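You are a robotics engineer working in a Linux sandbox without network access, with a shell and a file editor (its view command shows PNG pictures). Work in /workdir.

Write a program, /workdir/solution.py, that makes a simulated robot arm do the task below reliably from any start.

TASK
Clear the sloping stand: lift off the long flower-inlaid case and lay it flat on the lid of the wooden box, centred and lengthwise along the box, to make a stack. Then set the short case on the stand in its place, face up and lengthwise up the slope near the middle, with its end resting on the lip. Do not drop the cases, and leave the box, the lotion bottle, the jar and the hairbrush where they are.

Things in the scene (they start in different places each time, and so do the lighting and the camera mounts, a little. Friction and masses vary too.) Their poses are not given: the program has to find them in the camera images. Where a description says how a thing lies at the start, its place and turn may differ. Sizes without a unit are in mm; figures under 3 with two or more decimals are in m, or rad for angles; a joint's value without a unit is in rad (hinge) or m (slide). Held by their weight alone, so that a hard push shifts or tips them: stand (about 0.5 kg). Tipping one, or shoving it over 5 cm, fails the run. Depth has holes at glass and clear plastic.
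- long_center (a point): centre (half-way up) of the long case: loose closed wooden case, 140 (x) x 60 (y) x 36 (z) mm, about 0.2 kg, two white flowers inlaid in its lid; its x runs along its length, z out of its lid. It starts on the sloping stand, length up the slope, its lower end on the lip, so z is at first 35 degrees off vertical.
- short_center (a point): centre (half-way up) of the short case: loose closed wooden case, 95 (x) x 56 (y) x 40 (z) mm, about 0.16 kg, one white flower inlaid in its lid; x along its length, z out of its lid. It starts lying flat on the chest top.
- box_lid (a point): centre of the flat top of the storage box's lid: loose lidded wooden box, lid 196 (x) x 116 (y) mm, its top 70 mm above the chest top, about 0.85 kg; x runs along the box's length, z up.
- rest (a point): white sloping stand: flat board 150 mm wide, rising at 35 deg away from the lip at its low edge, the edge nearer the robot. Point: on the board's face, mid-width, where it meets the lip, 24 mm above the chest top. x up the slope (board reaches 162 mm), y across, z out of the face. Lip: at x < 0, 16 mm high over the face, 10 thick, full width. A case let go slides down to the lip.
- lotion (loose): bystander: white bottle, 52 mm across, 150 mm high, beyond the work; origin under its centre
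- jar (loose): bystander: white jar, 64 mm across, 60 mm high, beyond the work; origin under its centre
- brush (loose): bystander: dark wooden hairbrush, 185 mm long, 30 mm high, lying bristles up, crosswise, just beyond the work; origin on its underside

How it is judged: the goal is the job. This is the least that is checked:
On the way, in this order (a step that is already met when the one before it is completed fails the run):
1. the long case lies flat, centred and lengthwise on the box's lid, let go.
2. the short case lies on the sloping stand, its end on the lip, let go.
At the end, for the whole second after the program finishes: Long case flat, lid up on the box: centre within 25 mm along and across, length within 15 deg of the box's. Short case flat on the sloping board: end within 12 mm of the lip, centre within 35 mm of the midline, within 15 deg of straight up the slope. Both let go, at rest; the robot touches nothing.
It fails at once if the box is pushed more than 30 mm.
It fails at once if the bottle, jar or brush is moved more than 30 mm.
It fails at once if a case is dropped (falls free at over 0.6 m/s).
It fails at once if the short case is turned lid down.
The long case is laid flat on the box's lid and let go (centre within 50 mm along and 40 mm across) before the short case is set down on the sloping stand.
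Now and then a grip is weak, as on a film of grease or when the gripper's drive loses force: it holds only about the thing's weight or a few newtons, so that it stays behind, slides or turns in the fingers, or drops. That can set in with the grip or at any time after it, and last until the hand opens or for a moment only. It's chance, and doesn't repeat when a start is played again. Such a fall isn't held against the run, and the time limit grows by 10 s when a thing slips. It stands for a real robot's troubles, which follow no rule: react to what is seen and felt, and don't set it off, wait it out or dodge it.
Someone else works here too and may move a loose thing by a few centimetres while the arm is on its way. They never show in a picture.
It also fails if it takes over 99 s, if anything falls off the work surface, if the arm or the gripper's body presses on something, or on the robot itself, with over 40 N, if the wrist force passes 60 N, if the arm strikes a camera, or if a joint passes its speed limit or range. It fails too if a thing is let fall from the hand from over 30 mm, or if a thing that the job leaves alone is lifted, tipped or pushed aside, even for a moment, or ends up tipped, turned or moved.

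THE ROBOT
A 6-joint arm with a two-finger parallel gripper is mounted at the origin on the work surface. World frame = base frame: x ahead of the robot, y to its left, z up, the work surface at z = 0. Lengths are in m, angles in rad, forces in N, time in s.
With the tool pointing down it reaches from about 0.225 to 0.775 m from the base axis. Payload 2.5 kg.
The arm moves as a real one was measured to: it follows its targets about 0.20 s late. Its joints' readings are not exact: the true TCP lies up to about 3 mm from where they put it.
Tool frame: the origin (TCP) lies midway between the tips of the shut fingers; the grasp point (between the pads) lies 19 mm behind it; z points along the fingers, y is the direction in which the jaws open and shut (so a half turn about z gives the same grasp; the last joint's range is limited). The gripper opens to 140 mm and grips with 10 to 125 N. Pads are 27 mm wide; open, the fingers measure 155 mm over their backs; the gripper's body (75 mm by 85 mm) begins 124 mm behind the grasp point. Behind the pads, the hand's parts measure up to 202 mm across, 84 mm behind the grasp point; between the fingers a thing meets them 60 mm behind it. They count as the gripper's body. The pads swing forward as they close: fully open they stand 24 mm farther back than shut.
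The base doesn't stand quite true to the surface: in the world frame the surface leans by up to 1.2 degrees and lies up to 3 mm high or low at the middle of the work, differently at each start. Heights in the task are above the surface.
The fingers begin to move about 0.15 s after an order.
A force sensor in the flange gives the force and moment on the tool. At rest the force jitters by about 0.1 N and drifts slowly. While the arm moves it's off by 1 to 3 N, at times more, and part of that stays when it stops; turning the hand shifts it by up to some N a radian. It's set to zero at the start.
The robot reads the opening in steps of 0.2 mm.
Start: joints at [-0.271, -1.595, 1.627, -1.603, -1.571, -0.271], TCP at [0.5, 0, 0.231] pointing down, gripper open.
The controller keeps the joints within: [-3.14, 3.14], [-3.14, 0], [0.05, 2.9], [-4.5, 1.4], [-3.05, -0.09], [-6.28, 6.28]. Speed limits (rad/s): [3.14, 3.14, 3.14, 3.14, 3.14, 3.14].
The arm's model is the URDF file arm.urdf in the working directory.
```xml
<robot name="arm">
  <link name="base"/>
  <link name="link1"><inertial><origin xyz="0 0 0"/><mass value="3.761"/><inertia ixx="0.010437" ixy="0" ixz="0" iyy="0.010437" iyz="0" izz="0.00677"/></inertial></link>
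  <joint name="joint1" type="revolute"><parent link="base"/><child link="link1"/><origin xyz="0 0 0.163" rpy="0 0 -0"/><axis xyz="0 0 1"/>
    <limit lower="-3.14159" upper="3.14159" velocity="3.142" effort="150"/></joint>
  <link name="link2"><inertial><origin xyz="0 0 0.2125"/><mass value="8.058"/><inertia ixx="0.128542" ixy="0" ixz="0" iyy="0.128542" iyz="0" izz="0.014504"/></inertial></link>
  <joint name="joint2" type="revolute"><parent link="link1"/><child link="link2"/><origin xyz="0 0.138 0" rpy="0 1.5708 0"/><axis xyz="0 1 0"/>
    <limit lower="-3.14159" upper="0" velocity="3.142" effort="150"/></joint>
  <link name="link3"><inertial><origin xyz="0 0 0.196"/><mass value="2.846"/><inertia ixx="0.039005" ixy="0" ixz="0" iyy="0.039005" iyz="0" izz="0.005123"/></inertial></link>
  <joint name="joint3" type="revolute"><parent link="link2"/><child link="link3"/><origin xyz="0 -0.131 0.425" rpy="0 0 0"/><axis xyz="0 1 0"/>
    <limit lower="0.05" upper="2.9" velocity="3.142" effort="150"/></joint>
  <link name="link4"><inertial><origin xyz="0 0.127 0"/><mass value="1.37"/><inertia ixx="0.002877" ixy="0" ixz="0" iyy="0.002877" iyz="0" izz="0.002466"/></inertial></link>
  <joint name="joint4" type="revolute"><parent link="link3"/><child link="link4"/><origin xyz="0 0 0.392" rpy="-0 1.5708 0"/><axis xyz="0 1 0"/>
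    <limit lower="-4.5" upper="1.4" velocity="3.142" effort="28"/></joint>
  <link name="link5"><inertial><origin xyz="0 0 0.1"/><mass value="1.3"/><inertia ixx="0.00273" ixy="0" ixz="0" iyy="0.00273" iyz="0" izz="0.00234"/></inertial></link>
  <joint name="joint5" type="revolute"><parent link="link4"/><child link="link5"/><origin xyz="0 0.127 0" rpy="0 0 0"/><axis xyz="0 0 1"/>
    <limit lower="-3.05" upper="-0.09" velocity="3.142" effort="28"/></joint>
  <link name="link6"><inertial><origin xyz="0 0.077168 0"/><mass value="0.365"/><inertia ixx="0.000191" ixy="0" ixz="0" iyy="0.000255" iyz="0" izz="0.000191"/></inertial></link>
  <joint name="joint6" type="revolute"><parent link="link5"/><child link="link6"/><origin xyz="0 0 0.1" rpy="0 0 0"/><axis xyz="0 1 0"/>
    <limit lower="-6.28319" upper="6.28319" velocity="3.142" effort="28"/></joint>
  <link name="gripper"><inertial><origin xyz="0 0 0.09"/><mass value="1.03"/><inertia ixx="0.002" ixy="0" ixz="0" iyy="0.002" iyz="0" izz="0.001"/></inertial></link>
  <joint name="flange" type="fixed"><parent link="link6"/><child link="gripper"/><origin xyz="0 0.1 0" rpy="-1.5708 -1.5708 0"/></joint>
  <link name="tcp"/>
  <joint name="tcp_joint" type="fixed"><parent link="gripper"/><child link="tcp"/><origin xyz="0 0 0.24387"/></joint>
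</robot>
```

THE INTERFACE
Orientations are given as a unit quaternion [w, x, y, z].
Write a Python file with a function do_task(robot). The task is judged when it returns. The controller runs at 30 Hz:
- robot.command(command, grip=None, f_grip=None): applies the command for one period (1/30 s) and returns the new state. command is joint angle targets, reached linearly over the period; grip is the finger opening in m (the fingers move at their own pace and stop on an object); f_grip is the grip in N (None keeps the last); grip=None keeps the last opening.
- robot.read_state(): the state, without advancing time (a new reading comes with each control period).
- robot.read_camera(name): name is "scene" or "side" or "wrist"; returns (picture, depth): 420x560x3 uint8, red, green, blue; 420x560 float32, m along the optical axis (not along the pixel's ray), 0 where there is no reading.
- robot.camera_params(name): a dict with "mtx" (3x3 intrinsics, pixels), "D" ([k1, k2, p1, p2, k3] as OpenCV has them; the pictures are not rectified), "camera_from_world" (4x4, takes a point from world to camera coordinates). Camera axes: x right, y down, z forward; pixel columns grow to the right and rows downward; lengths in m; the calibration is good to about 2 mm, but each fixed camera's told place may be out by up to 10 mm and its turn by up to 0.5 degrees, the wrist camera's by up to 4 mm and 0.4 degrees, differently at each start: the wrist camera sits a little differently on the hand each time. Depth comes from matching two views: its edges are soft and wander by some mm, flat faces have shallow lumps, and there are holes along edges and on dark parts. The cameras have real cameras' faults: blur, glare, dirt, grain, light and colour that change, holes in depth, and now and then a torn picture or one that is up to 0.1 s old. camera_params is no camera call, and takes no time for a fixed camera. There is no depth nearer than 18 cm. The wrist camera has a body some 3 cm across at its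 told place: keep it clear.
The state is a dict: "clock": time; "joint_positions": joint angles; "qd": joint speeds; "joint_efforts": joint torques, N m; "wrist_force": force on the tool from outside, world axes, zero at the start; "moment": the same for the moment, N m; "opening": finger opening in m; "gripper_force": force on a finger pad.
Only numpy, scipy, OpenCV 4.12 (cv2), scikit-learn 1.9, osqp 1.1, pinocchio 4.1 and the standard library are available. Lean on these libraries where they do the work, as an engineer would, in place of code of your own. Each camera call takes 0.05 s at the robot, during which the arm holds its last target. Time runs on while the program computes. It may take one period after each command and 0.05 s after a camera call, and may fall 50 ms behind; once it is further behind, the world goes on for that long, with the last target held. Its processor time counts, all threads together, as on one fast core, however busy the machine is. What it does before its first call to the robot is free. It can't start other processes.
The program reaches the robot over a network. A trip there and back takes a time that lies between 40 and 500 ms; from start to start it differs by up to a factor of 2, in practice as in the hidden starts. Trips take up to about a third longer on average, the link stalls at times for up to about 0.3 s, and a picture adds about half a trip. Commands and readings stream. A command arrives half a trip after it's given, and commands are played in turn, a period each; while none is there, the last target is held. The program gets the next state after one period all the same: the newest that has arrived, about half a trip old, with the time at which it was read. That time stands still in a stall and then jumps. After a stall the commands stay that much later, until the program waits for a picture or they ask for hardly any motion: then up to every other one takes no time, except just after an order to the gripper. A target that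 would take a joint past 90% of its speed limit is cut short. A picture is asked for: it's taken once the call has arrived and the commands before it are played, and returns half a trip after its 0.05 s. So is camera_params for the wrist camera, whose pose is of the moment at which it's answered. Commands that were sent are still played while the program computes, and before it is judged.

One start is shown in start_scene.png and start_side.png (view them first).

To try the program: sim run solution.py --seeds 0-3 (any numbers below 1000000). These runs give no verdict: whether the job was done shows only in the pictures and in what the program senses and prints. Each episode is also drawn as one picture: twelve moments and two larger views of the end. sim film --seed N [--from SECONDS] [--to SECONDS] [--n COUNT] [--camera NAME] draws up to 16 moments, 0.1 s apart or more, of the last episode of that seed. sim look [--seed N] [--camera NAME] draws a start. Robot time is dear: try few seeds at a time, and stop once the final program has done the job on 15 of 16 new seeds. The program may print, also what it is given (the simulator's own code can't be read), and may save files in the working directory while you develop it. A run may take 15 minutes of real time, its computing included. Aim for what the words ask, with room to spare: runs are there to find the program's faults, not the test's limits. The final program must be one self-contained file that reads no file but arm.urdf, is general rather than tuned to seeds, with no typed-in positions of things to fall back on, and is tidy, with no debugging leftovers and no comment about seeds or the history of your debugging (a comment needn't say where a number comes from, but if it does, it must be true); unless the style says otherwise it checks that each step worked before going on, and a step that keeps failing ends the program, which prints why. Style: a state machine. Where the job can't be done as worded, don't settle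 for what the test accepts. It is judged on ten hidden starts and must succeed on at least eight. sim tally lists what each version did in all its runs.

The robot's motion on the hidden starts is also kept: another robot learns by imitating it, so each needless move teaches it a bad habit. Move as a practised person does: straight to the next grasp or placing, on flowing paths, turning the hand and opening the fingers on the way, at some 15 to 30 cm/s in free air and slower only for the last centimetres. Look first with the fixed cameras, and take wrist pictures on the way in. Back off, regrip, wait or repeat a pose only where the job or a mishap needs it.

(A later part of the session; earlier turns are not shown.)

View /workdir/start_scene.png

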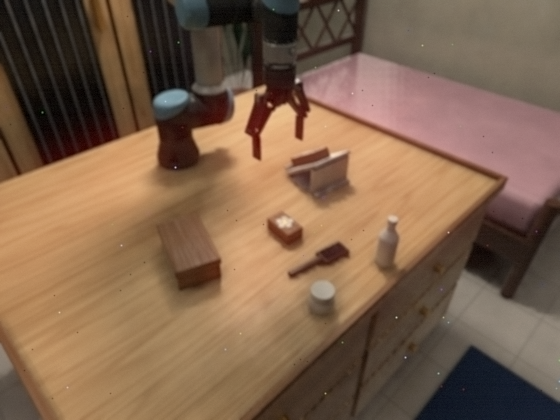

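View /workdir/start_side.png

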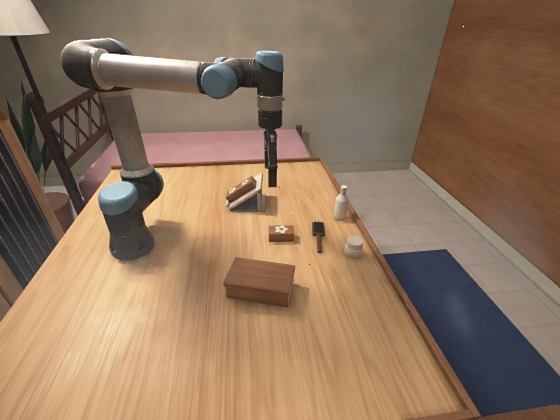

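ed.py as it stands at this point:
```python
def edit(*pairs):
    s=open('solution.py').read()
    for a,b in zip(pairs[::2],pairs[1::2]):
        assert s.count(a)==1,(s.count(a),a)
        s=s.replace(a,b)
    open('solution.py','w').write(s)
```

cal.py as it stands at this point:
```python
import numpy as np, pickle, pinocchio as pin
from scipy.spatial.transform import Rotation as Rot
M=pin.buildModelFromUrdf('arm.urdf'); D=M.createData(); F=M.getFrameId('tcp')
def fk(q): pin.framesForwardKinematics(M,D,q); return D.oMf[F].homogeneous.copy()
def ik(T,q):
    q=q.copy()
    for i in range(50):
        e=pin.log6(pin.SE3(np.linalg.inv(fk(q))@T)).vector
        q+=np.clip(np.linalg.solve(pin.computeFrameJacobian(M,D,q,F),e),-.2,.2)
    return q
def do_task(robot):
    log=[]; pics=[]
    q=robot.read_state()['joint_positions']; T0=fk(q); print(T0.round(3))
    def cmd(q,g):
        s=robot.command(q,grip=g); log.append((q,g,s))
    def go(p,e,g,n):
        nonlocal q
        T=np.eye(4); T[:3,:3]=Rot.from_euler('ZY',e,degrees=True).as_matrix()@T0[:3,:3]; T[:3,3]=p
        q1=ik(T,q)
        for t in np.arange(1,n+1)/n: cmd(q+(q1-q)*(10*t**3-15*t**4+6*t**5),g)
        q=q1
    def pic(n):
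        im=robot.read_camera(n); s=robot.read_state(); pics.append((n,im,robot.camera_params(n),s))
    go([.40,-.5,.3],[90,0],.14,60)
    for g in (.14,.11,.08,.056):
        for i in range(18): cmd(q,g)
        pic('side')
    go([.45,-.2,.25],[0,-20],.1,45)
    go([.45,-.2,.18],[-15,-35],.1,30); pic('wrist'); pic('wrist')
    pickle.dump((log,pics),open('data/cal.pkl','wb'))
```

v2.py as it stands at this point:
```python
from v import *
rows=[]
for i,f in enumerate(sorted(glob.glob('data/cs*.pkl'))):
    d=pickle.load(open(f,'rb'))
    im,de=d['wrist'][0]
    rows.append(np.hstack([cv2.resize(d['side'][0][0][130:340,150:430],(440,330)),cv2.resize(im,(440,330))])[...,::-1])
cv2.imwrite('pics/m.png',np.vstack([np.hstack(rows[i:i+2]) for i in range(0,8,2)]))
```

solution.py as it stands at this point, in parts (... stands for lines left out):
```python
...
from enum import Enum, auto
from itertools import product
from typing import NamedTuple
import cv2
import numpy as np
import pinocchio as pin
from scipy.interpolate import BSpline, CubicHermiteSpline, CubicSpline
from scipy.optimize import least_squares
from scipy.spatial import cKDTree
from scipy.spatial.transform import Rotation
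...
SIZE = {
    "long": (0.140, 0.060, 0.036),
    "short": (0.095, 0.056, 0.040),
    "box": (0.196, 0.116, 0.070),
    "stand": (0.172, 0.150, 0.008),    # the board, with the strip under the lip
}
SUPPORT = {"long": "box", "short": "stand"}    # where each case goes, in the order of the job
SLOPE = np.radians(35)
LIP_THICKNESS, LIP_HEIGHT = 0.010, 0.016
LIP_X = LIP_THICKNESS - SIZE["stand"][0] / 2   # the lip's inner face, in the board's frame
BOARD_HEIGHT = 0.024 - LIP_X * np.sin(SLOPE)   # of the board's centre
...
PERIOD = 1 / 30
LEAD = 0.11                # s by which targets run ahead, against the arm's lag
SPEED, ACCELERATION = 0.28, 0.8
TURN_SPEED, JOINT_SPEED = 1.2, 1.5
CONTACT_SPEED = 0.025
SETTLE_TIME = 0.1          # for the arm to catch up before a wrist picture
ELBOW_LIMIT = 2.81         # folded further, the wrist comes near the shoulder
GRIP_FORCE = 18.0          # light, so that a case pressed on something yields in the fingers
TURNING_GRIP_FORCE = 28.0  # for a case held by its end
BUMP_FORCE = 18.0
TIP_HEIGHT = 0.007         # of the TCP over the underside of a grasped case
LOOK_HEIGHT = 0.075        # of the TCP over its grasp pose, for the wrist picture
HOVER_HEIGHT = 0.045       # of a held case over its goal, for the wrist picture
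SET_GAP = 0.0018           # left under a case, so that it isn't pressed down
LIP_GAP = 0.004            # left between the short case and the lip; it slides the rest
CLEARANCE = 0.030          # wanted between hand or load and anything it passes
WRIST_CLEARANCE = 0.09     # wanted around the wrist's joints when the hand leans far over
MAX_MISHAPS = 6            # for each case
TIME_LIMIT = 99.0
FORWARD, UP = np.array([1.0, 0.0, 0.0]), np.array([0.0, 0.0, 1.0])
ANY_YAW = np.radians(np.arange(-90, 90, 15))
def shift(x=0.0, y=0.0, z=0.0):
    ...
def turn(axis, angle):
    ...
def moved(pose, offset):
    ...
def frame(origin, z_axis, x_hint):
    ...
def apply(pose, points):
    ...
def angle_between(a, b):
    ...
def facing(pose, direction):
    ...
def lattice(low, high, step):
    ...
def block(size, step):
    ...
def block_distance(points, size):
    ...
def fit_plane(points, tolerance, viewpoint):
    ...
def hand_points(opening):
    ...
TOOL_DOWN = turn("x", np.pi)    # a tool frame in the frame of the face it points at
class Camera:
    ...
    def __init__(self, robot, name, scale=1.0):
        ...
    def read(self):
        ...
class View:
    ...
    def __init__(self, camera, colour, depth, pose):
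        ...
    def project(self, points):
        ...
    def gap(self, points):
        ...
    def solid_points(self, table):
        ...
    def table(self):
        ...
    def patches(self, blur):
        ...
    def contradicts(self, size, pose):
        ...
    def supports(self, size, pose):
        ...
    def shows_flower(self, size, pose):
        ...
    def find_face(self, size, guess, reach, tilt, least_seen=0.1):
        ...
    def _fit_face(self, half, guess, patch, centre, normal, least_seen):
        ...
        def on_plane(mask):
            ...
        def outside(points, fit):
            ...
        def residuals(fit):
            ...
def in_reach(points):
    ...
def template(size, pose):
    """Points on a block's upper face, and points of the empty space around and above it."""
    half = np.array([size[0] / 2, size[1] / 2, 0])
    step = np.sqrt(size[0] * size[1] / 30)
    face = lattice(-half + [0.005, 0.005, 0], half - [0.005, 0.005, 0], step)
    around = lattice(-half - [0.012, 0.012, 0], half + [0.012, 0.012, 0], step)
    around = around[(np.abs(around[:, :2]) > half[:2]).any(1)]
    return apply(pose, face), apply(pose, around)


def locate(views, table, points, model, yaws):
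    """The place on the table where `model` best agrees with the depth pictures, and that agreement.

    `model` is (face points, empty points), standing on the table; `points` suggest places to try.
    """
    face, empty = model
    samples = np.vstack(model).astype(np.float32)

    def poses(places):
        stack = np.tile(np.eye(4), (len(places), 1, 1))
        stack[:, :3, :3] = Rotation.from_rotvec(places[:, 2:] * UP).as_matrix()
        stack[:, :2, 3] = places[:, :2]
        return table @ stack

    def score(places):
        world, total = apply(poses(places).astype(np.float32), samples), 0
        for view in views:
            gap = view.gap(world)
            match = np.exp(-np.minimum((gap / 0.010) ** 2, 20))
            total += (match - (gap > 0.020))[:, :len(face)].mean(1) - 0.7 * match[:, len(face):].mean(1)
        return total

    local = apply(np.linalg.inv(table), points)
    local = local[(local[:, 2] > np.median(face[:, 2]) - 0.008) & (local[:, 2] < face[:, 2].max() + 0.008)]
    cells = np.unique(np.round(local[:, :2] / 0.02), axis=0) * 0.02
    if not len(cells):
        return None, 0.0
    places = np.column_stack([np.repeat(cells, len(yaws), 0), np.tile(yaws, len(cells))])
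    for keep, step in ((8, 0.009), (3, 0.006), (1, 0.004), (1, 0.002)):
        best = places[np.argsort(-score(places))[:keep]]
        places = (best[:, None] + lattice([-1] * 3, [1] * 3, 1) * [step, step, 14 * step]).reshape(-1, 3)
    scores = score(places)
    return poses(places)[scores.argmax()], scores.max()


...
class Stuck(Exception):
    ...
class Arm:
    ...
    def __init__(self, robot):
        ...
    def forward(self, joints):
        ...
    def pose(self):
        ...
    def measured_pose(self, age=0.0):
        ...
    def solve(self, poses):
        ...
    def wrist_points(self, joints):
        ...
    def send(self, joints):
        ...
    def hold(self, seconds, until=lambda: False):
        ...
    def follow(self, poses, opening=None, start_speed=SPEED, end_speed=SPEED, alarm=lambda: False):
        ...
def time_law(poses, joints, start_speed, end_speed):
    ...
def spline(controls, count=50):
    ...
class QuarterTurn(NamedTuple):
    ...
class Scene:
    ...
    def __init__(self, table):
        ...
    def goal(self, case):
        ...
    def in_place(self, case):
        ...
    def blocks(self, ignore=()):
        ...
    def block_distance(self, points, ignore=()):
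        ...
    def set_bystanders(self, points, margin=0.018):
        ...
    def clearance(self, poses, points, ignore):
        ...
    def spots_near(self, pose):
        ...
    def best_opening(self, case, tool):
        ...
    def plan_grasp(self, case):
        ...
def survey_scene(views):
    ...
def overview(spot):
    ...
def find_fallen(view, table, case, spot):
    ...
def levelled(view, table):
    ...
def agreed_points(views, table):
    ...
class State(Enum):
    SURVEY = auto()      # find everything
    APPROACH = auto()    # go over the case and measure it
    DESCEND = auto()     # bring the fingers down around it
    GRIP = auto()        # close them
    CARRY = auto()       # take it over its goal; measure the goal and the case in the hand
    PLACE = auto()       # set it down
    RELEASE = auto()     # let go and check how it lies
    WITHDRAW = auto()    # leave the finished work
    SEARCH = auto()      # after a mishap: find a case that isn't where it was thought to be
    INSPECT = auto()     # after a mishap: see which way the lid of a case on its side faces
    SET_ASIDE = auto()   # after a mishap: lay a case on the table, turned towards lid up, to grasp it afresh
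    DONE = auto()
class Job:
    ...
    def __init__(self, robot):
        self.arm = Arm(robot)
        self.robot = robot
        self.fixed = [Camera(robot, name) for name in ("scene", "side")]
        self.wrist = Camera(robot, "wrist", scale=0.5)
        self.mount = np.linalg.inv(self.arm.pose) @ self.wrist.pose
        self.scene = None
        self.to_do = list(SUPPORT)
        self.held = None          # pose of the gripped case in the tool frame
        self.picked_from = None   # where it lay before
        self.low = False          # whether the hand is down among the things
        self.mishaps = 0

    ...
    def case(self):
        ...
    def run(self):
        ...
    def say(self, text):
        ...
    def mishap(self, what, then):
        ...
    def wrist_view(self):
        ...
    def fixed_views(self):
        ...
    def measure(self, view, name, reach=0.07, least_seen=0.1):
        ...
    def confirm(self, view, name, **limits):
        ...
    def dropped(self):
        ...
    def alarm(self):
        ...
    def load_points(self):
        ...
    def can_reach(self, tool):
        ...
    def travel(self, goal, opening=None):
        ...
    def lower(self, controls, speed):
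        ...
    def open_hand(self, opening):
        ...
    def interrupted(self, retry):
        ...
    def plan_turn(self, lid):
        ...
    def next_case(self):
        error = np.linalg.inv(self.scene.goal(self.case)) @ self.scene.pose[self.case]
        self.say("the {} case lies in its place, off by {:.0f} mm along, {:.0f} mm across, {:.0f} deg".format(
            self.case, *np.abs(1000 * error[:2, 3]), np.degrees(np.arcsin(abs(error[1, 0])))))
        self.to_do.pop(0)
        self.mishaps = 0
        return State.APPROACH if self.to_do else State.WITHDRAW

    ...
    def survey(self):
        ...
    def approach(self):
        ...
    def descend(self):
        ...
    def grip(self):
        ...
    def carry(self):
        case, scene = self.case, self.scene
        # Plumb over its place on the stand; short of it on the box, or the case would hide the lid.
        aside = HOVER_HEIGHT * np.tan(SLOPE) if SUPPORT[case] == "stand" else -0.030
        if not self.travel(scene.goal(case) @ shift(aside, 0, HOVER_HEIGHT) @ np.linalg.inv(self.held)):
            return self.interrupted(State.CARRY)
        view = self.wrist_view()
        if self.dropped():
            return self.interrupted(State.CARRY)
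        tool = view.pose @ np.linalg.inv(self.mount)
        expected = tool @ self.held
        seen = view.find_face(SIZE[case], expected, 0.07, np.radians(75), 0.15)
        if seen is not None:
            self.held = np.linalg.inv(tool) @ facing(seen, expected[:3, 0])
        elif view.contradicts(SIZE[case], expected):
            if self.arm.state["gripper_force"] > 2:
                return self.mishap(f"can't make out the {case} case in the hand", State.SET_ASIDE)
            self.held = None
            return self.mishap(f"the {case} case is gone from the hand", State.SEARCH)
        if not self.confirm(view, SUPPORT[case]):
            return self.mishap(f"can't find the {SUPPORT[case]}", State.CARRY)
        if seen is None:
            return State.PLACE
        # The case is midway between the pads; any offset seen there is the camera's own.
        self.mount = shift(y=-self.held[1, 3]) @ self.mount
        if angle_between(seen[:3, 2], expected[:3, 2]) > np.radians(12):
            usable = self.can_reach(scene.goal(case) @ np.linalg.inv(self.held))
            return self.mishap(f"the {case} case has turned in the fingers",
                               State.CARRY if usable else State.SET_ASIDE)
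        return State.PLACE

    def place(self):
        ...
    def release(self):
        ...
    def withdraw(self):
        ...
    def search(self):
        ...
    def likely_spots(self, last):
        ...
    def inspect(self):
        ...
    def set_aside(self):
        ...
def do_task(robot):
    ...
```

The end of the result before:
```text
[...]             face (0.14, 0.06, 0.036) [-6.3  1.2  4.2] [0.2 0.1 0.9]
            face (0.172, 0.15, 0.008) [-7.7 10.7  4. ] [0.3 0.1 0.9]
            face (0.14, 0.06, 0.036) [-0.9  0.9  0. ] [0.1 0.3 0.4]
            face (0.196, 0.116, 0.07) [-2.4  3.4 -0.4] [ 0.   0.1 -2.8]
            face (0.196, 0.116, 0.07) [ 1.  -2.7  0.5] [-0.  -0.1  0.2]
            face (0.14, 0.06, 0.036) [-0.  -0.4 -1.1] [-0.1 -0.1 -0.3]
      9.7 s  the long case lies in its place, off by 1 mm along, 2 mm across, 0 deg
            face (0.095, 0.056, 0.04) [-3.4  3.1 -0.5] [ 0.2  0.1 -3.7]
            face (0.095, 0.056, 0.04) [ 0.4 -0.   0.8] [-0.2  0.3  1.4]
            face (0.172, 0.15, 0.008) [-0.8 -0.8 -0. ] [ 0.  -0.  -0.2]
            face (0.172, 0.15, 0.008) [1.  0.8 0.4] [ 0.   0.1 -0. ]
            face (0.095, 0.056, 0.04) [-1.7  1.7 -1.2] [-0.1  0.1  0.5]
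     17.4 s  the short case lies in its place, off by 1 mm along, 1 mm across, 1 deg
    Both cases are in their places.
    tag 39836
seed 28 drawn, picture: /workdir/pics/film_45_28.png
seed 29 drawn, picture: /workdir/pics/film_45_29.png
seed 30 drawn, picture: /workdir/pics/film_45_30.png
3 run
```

```bash
cd /workdir; python3 - <<'E'
from ed import edit
edit('return None, 0.0','return None, -np.inf','around and above it','around it',
'''        if not self.travel(scene.goal(case) @ shift(aside, 0, HOVER_HEIGHT) @ np.linalg.inv(self.held)):
''','''        hover = scene.goal(case) @ shift(aside - self.step_back, 0, HOVER_HEIGHT)
        if not self.travel(hover @ np.linalg.inv(self.held)):
''',
'''            return self.mishap(f"can't find the {SUPPORT[case]}", State.CARRY)
''','''            self.step_back = 0.04
            return self.mishap(f"can't find the {SUPPORT[case]}", State.CARRY)
''',
'''        self.mishaps = 0

    @property''','''        self.step_back = 0.0      # from the usual viewpoint, once the goal wasn't seen from there
        self.mishaps = 0

    @property''',
'''        self.mishaps = 0
        return''','''        self.mishaps, self.step_back = 0, 0.0
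        return''')
E
cat > prof.py <<'E'
import pickle,sys,numpy as np,cv2
from cal import fk
im=np.full((900,1800,3),255,np.uint8)
for r,t in enumerate(sys.argv[1:]):
    log=pickle.load(open(f'data/r{t}.pkl','rb'))[0]; T=np.array([l[2]['clock'] for l in log]); P=np.array([fk(l[2]['joint_positions'])[:3,3] for l in log])
    v=np.array([np.linalg.norm(fk(l[2]['joint_positions']+.01*l[2]['qd'])[:3,3]-p)*100 for l,p in zip(log,P)]); y0=300*r+290
    for y in (0,.15,.3): cv2.line(im,(0,int(y0-y*800)),(1300,int(y0-y*800)),(200,200,200))
    for y,c in ((v,(0,0,255)),(P[:,2],(255,0,0)),(np.array([l[2]['opening'] for l in log]),(0,150,0))): cv2.polylines(im,[np.c_[T*68,y0-y*800].astype(int)],False,c)
    cv2.polylines(im,[np.c_[1550-P[:,1]*600,y0-P[:,2]*600-20].astype(int)],False,(0,0,0))
cv2.imwrite('pics/m.png',im)
E
python3 prof.py 59902 46987 39836
```

View /workdir/pics/m.png

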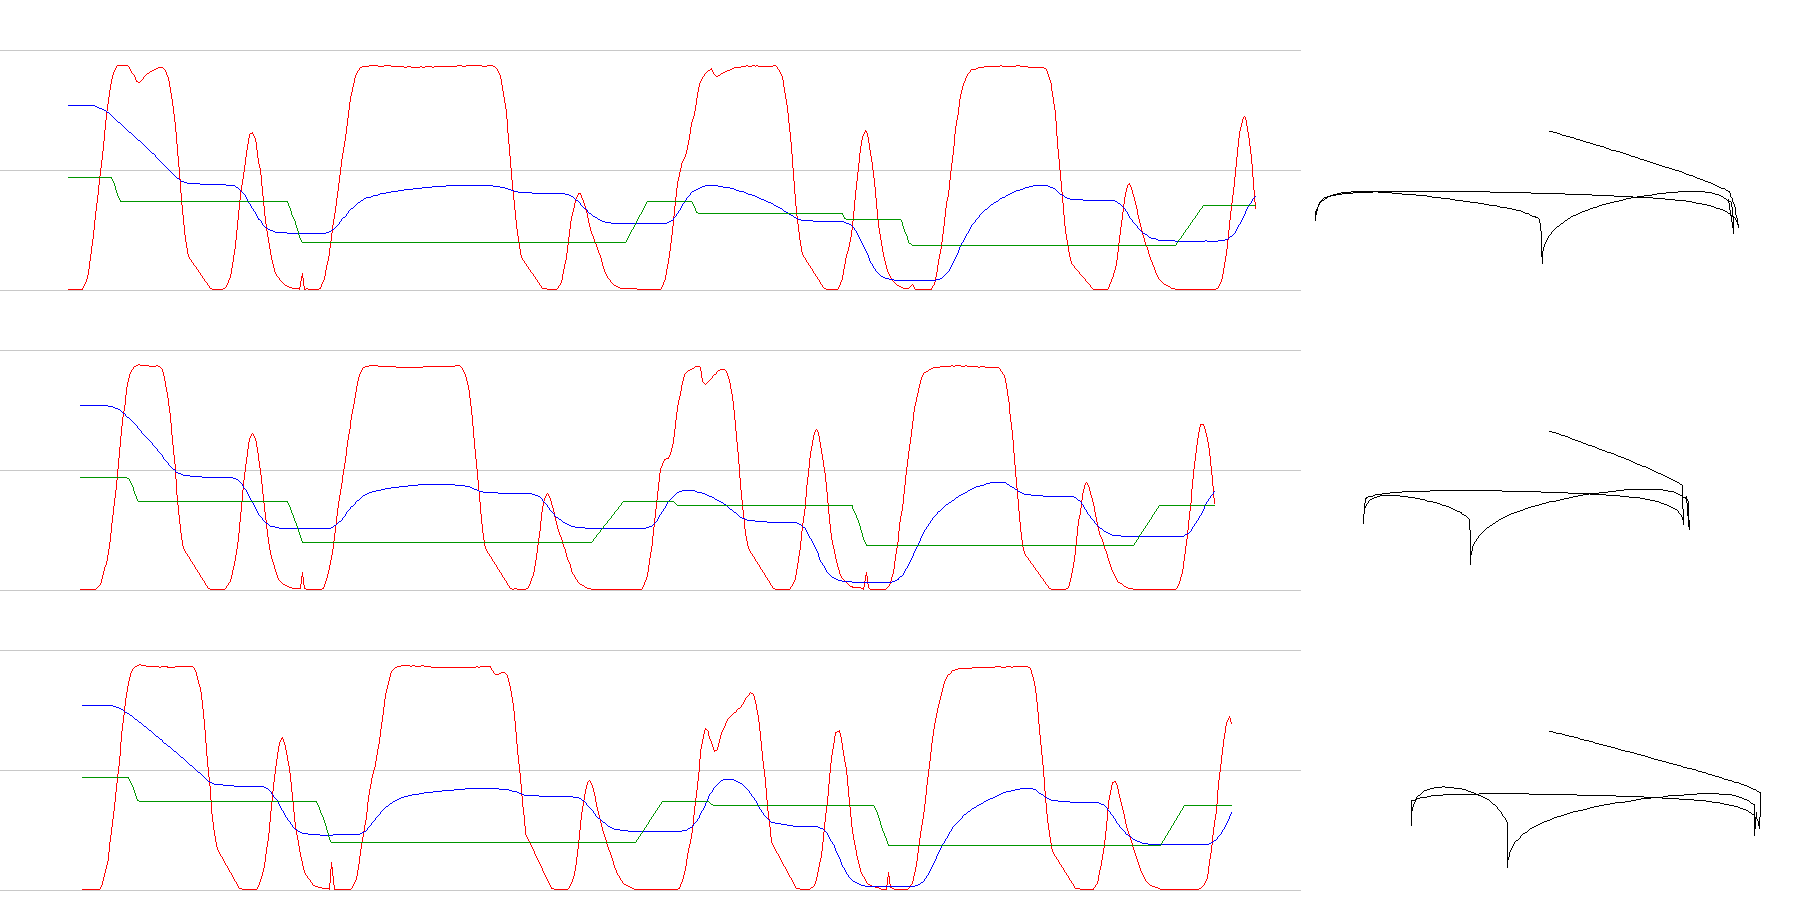

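```bash
cd /workdir; sim run solution.py --seeds 1000-1007 | grep -v -E "s  [A-Z]*$|printed:"; sim run solution.py --seeds 1008-1015 | grep -v -E "s  [A-Z]*$|printed:"
```

```text
seed 1000: ran (18.87 s, 0.15 s of it while the program computed)
  peaks (forces smoothed over 0.04 s; joint_speed as a share of its limit): {'wrist_N': 6.24, 'joint_speed': 0.47}; upsets: ['short_case was moved 30 mm at 1.9 s']
      9.3 s  the long case lies in its place, off by 0 mm along, 1 mm across, 0 deg
     16.6 s  the short case lies in its place, off by 2 mm along, 2 mm across, 0 deg
    Both cases are in their places.
seed 1001: ran (24.27 s, 0.16 s of it while the program computed)
  peaks (forces smoothed over 0.04 s; joint_speed as a share of its limit): {'wrist_N': 4.75, 'joint_speed': 0.4}; upsets: ['short_case was moved 31 mm at 10.6 s']
      6.0 s  the long case slipped out of the hand
     14.1 s  the long case lies in its place, off by 1 mm along, 0 mm across, 0 deg
     21.9 s  the short case lies in its place, off by 2 mm along, 1 mm across, 1 deg
    Both cases are in their places.
seed 1002: ran (19.67 s, 0.11 s of it while the program computed)
  peaks (forces smoothed over 0.04 s; joint_speed as a share of its limit): {'wrist_N': 4.31, 'joint_speed': 0.38}
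      9.6 s  the long case lies in its place, off by 1 mm along, 1 mm across, 0 deg
     17.3 s  the short case lies in its place, off by 0 mm along, 2 mm across, 0 deg
    Both cases are in their places.
seed 1003: ran (20.57 s, 0.09 s of it while the program computed)
  peaks (forces smoothed over 0.04 s; joint_speed as a share of its limit): {'wrist_N': 3.76, 'joint_speed': 0.44}; upsets: ['short_case was moved 34 mm at 1.9 s']
      9.9 s  the long case lies in its place, off by 0 mm along, 1 mm across, 0 deg
     18.3 s  the short case lies in its place, off by 1 mm along, 1 mm across, 0 deg
    Both cases are in their places.
seed 1004: ran (18.45 s, 0.22 s of it while the program computed)
  peaks (forces smoothed over 0.04 s; joint_speed as a share of its limit): {'wrist_N': 4.83, 'joint_speed': 0.32}; upsets: ['short_case was moved 32 mm at 1.6 s']
      8.6 s  the long case lies in its place, off by 0 mm along, 0 mm across, 0 deg
     16.2 s  the short case lies in its place, off by 2 mm along, 3 mm across, 0 deg
    Both cases are in their places.
seed 1005: ran (19.2 s, 0.08 s of it while the program computed)
  peaks (forces smoothed over 0.04 s; joint_speed as a share of its limit): {'wrist_N': 3.81, 'joint_speed': 0.36}
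      9.1 s  the long case lies in its place, off by 0 mm along, 1 mm across, 0 deg
     16.9 s  the short case lies in its place, off by 2 mm along, 0 mm across, 1 deg
    Both cases are in their places.
seed 1006: ran (19.85 s, 0.1 s of it while the program computed)
  peaks (forces smoothed over 0.04 s; joint_speed as a share of its limit): {'wrist_N': 3.42, 'joint_speed': 0.3}; upsets: ['short_case was moved 27 mm at 6.0 s']
      9.6 s  the long case lies in its place, off by 1 mm along, 0 mm across, 0 deg
     17.6 s  the short case lies in its place, off by 1 mm along, 1 mm across, 1 deg
    Both cases are in their places.
seed 1007: ran (21.96 s, 0.14 s of it while the program computed)
  peaks (forces smoothed over 0.04 s; joint_speed as a share of its limit): {'wrist_N': 4.44, 'joint_speed': 0.31}; upsets: ['short_case was moved 19 mm at 2.1 s']
     10.9 s  the long case lies in its place, off by 0 mm along, 1 mm across, 0 deg
     19.6 s  the short case lies in its place, off by 1 mm along, 2 mm across, 0 deg
    Both cases are in their places.
seed 1000 drawn, picture: /workdir/pics/film_53_1000.png
seed 1001 drawn, picture: /workdir/pics/film_53_1001.png
seed 1002 drawn, picture: /workdir/pics/film_53_1002.png
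seed 1003 drawn, picture: /workdir/pics/film_53_1003.png
seed 1004 drawn, picture: /workdir/pics/film_53_1004.png
seed 1005 drawn, picture: /workdir/pics/film_53_1005.png
seed 1006 drawn, picture: /workdir/pics/film_53_1006.png
seed 1007 drawn, picture: /workdir/pics/film_53_1007.png
8 run
seed 1008: ran (20.44 s, 0.11 s of it while the program computed)
  peaks (forces smoothed over 0.04 s; joint_speed as a share of its limit): {'wrist_N': 5.68, 'joint_speed': 0.43}; upsets: ['short_case was moved 19 mm at 2.0 s']
     10.0 s  the long case lies in its place, off by 0 mm along, 0 mm across, 0 deg
     18.1 s  the short case lies in its place, off by 2 mm along, 0 mm across, 0 deg
    Both cases are in their places.
seed 1009: ran (24.52 s, 0.1 s of it while the program computed)
  peaks (forces smoothed over 0.04 s; joint_speed as a share of its limit): {'wrist_N': 4.9, 'joint_speed': 0.39}; upsets: ['short_case was moved 32 mm at 6.6 s']
     10.2 s  the long case lies in its place, off by 1 mm along, 0 mm across, 0 deg
     14.8 s  the short case slipped out of the hand
     22.2 s  the short case lies in its place, off by 2 mm along, 0 mm across, 0 deg
    Both cases are in their places.
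seed 1010: ran (20.32 s, 0.1 s of it while the program computed)
  peaks (forces smoothed over 0.04 s; joint_speed as a share of its limit): {'wrist_N': 4.6, 'joint_speed': 0.36}
     10.0 s  the long case lies in its place, off by 1 mm along, 1 mm across, 1 deg
     18.0 s  the short case lies in its place, off by 2 mm along, 1 mm across, 0 deg
    Both cases are in their places.
seed 1011: ran (17.87 s, 0.16 s of it while the program computed)
  peaks (forces smoothed over 0.04 s; joint_speed as a share of its limit): {'wrist_N': 4.37, 'joint_speed': 0.47}; upsets: ['short_case was moved 32 mm at 1.6 s']
      8.2 s  the long case lies in its place, off by 1 mm along, 1 mm across, 0 deg
     15.6 s  the short case lies in its place, off by 1 mm along, 1 mm across, 0 deg
    Both cases are in their places.
seed 1012: ran (20.48 s, 0.11 s of it while the program computed)
  peaks (forces smoothed over 0.04 s; joint_speed as a share of its limit): {'wrist_N': 3.35, 'joint_speed': 0.28}
     10.1 s  the long case lies in its place, off by 2 mm along, 2 mm across, 0 deg
     18.1 s  the short case lies in its place, off by 2 mm along, 0 mm across, 0 deg
    Both cases are in their places.
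seed 1013: ran (20.37 s, 0.16 s of it while the program computed)
  peaks (forces smoothed over 0.04 s; joint_speed as a share of its limit): {'wrist_N': 4.71, 'joint_speed': 0.38}; upsets: ['short_case was moved 30 mm at 6.9 s']
     10.1 s  the long case lies in its place, off by 1 mm along, 1 mm across, 0 deg
     18.0 s  the short case lies in its place, off by 1 mm along, 1 mm across, 0 deg
    Both cases are in their places.
seed 1014: ran (18.03 s, 0.09 s of it while the program computed)
  peaks (forces smoothed over 0.04 s; joint_speed as a share of its limit): {'wrist_N': 4.1, 'joint_speed': 0.47}
      8.7 s  the long case lies in its place, off by 1 mm along, 1 mm across, 1 deg
     15.8 s  the short case lies in its place, off by 2 mm along, 1 mm across, 0 deg
    Both cases are in their places.
seed 1015: ran (18.75 s, 0.1 s of it while the program computed)
  peaks (forces smoothed over 0.04 s; joint_speed as a share of its limit): {'wrist_N': 4.43, 'joint_speed': 0.4}; upsets: ['short_case was moved 29 mm at 5.4 s']
      8.9 s  the long case lies in its place, off by 0 mm along, 0 mm across, 0 deg
     16.5 s  the short case lies in its place, off by 1 mm along, 1 mm across, 0 deg
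    Both cases are in their places.
seed 1008 drawn, picture: /workdir/pics/film_61_1008.png
seed 1009 drawn, picture: /workdir/pics/film_61_1009.png
seed 1010 drawn, picture: /workdir/pics/film_61_1010.png
seed 1011 drawn, picture: /workdir/pics/film_61_1011.png
seed 1012 drawn, picture: /workdir/pics/film_61_1012.png
seed 1013 drawn, picture: /workdir/pics/film_61_1013.png
seed 1014 drawn, picture: /workdir/pics/film_61_1014.png
seed 1015 drawn, picture: /workdir/pics/film_61_1015.png
8 run
```

```bash
cd /workdir; python3 -c "
import cv2,glob,numpy as np
a=[]
for s in range(1000,1016):
    im=cv2.imread(glob.glob(f'pics/film_*_{s}.png')[0]); o=np.hstack([cv2.resize(im[735:1000,200:450],(200,212)),cv2.resize(im[800:1050,760:1040],(260,212))]); o=np.clip(o*(130/o.mean()),0,255).astype('u1'); cv2.putText(o,str(s),(3,15),0,.5,(0,0,255),2); a.append(o)
cv2.imwrite('pics/m.png',np.vstack([np.hstack(a[i:i+4]) for i in range(0,16,4)]))"; sim tally
```

View /workdir/pics/m.png

```text
versions 1-3: 13 runs
version 4, dev.py: 2 runs, on seeds 0-1; peak wrist force 14 N, highest fall 0 mm, largest shift of a thing to be left alone 0 mm
version 5, dev.py: 8 runs, on seeds 2-9; peak wrist force 31 N, highest fall 0 mm, largest shift of a thing to be left alone 0 mm
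version 6, drop.py: 6 runs, on seeds 10-15; peak wrist force 8 N, highest fall 77 mm, largest shift of a thing to be left alone 0 mm
version 7, drop.py: 2 runs, on seeds 12-13; peak wrist force 7 N, highest fall 75 mm, largest shift of a thing to be left alone 0 mm
version 8, drop.py: 2 runs, on seeds 10-11; peak wrist force 8 N, highest fall 77 mm, largest shift of a thing to be left alone 0 mm
version 9, drop.py: 2 runs, on seeds 10-11; peak wrist force 20 N, highest fall 77 mm, largest shift of a thing to be left alone 0 mm
version 10, drop.py: 1 runs, on seeds 11; peak wrist force 6 N, highest fall 76 mm, largest shift of a thing to be left alone 0 mm
version 11, drop.py: 1 runs, on seeds 14; peak wrist force 6 N, highest fall 78 mm, largest shift of a thing to be left alone 0 mm
version 12, drop.py: 2 runs, on seeds 0-1; peak wrist force 7 N, highest fall 0 mm, largest shift of a thing to be left alone 0 mm
version 13, drop.py: 3 runs, on seeds 19-21; peak wrist force 44 N, highest fall 31 mm, largest shift of a thing to be left alone 0 mm
version 14, dev.py: 3 runs, on seeds 28-30; peak wrist force 4 N, highest fall 0 mm, largest shift of a thing to be left alone 0 mm
version 15, solution.py as it stands: 16 runs, on seeds 1000-1015; peak wrist force 6 N, highest fall 0 mm, largest shift of a thing to be left alone 0 mm
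```

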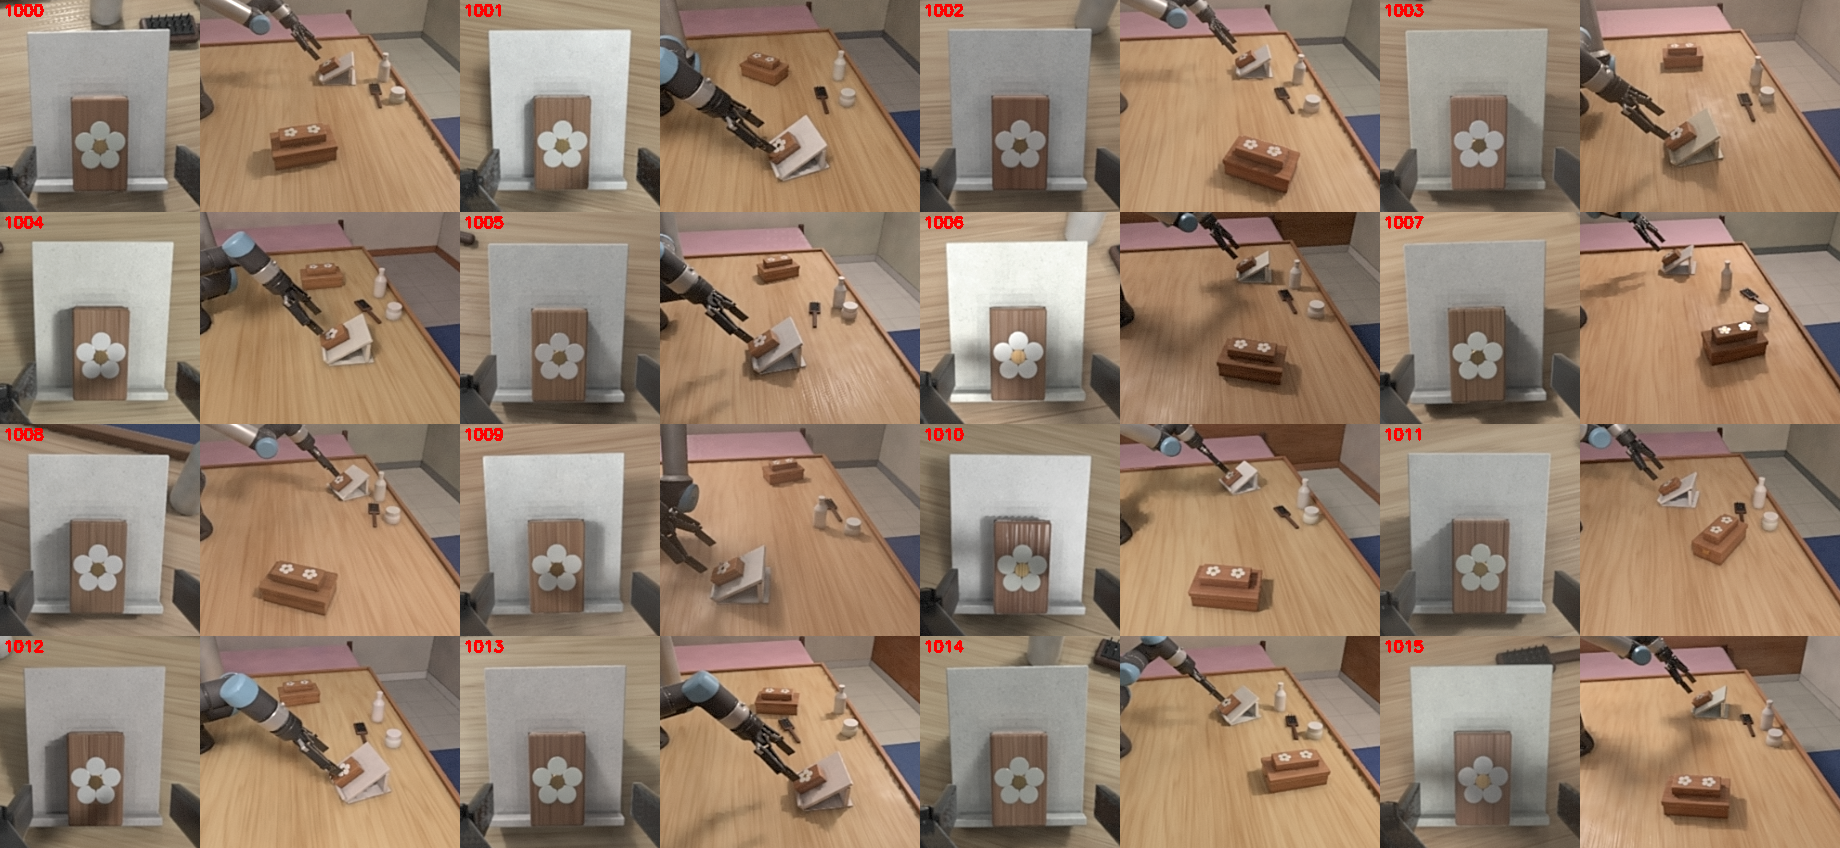

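```bash
cd /workdir; mkdir -p scratch; for f in *.py *.sh; do [ $f != solution.py ] && mv $f scratch/; done; mv data scratch/; rm -rf __pycache__; ls; sim tally | tail -1
```

```text
arm.urdf
pics
scratch
solution.py
start_scene.png
start_side.png
version 15, solution.py as it stands: 16 runs, on seeds 1000-1015; peak wrist force 6 N, highest fall 0 mm, largest shift of a thing to be left alone 0 mm
```

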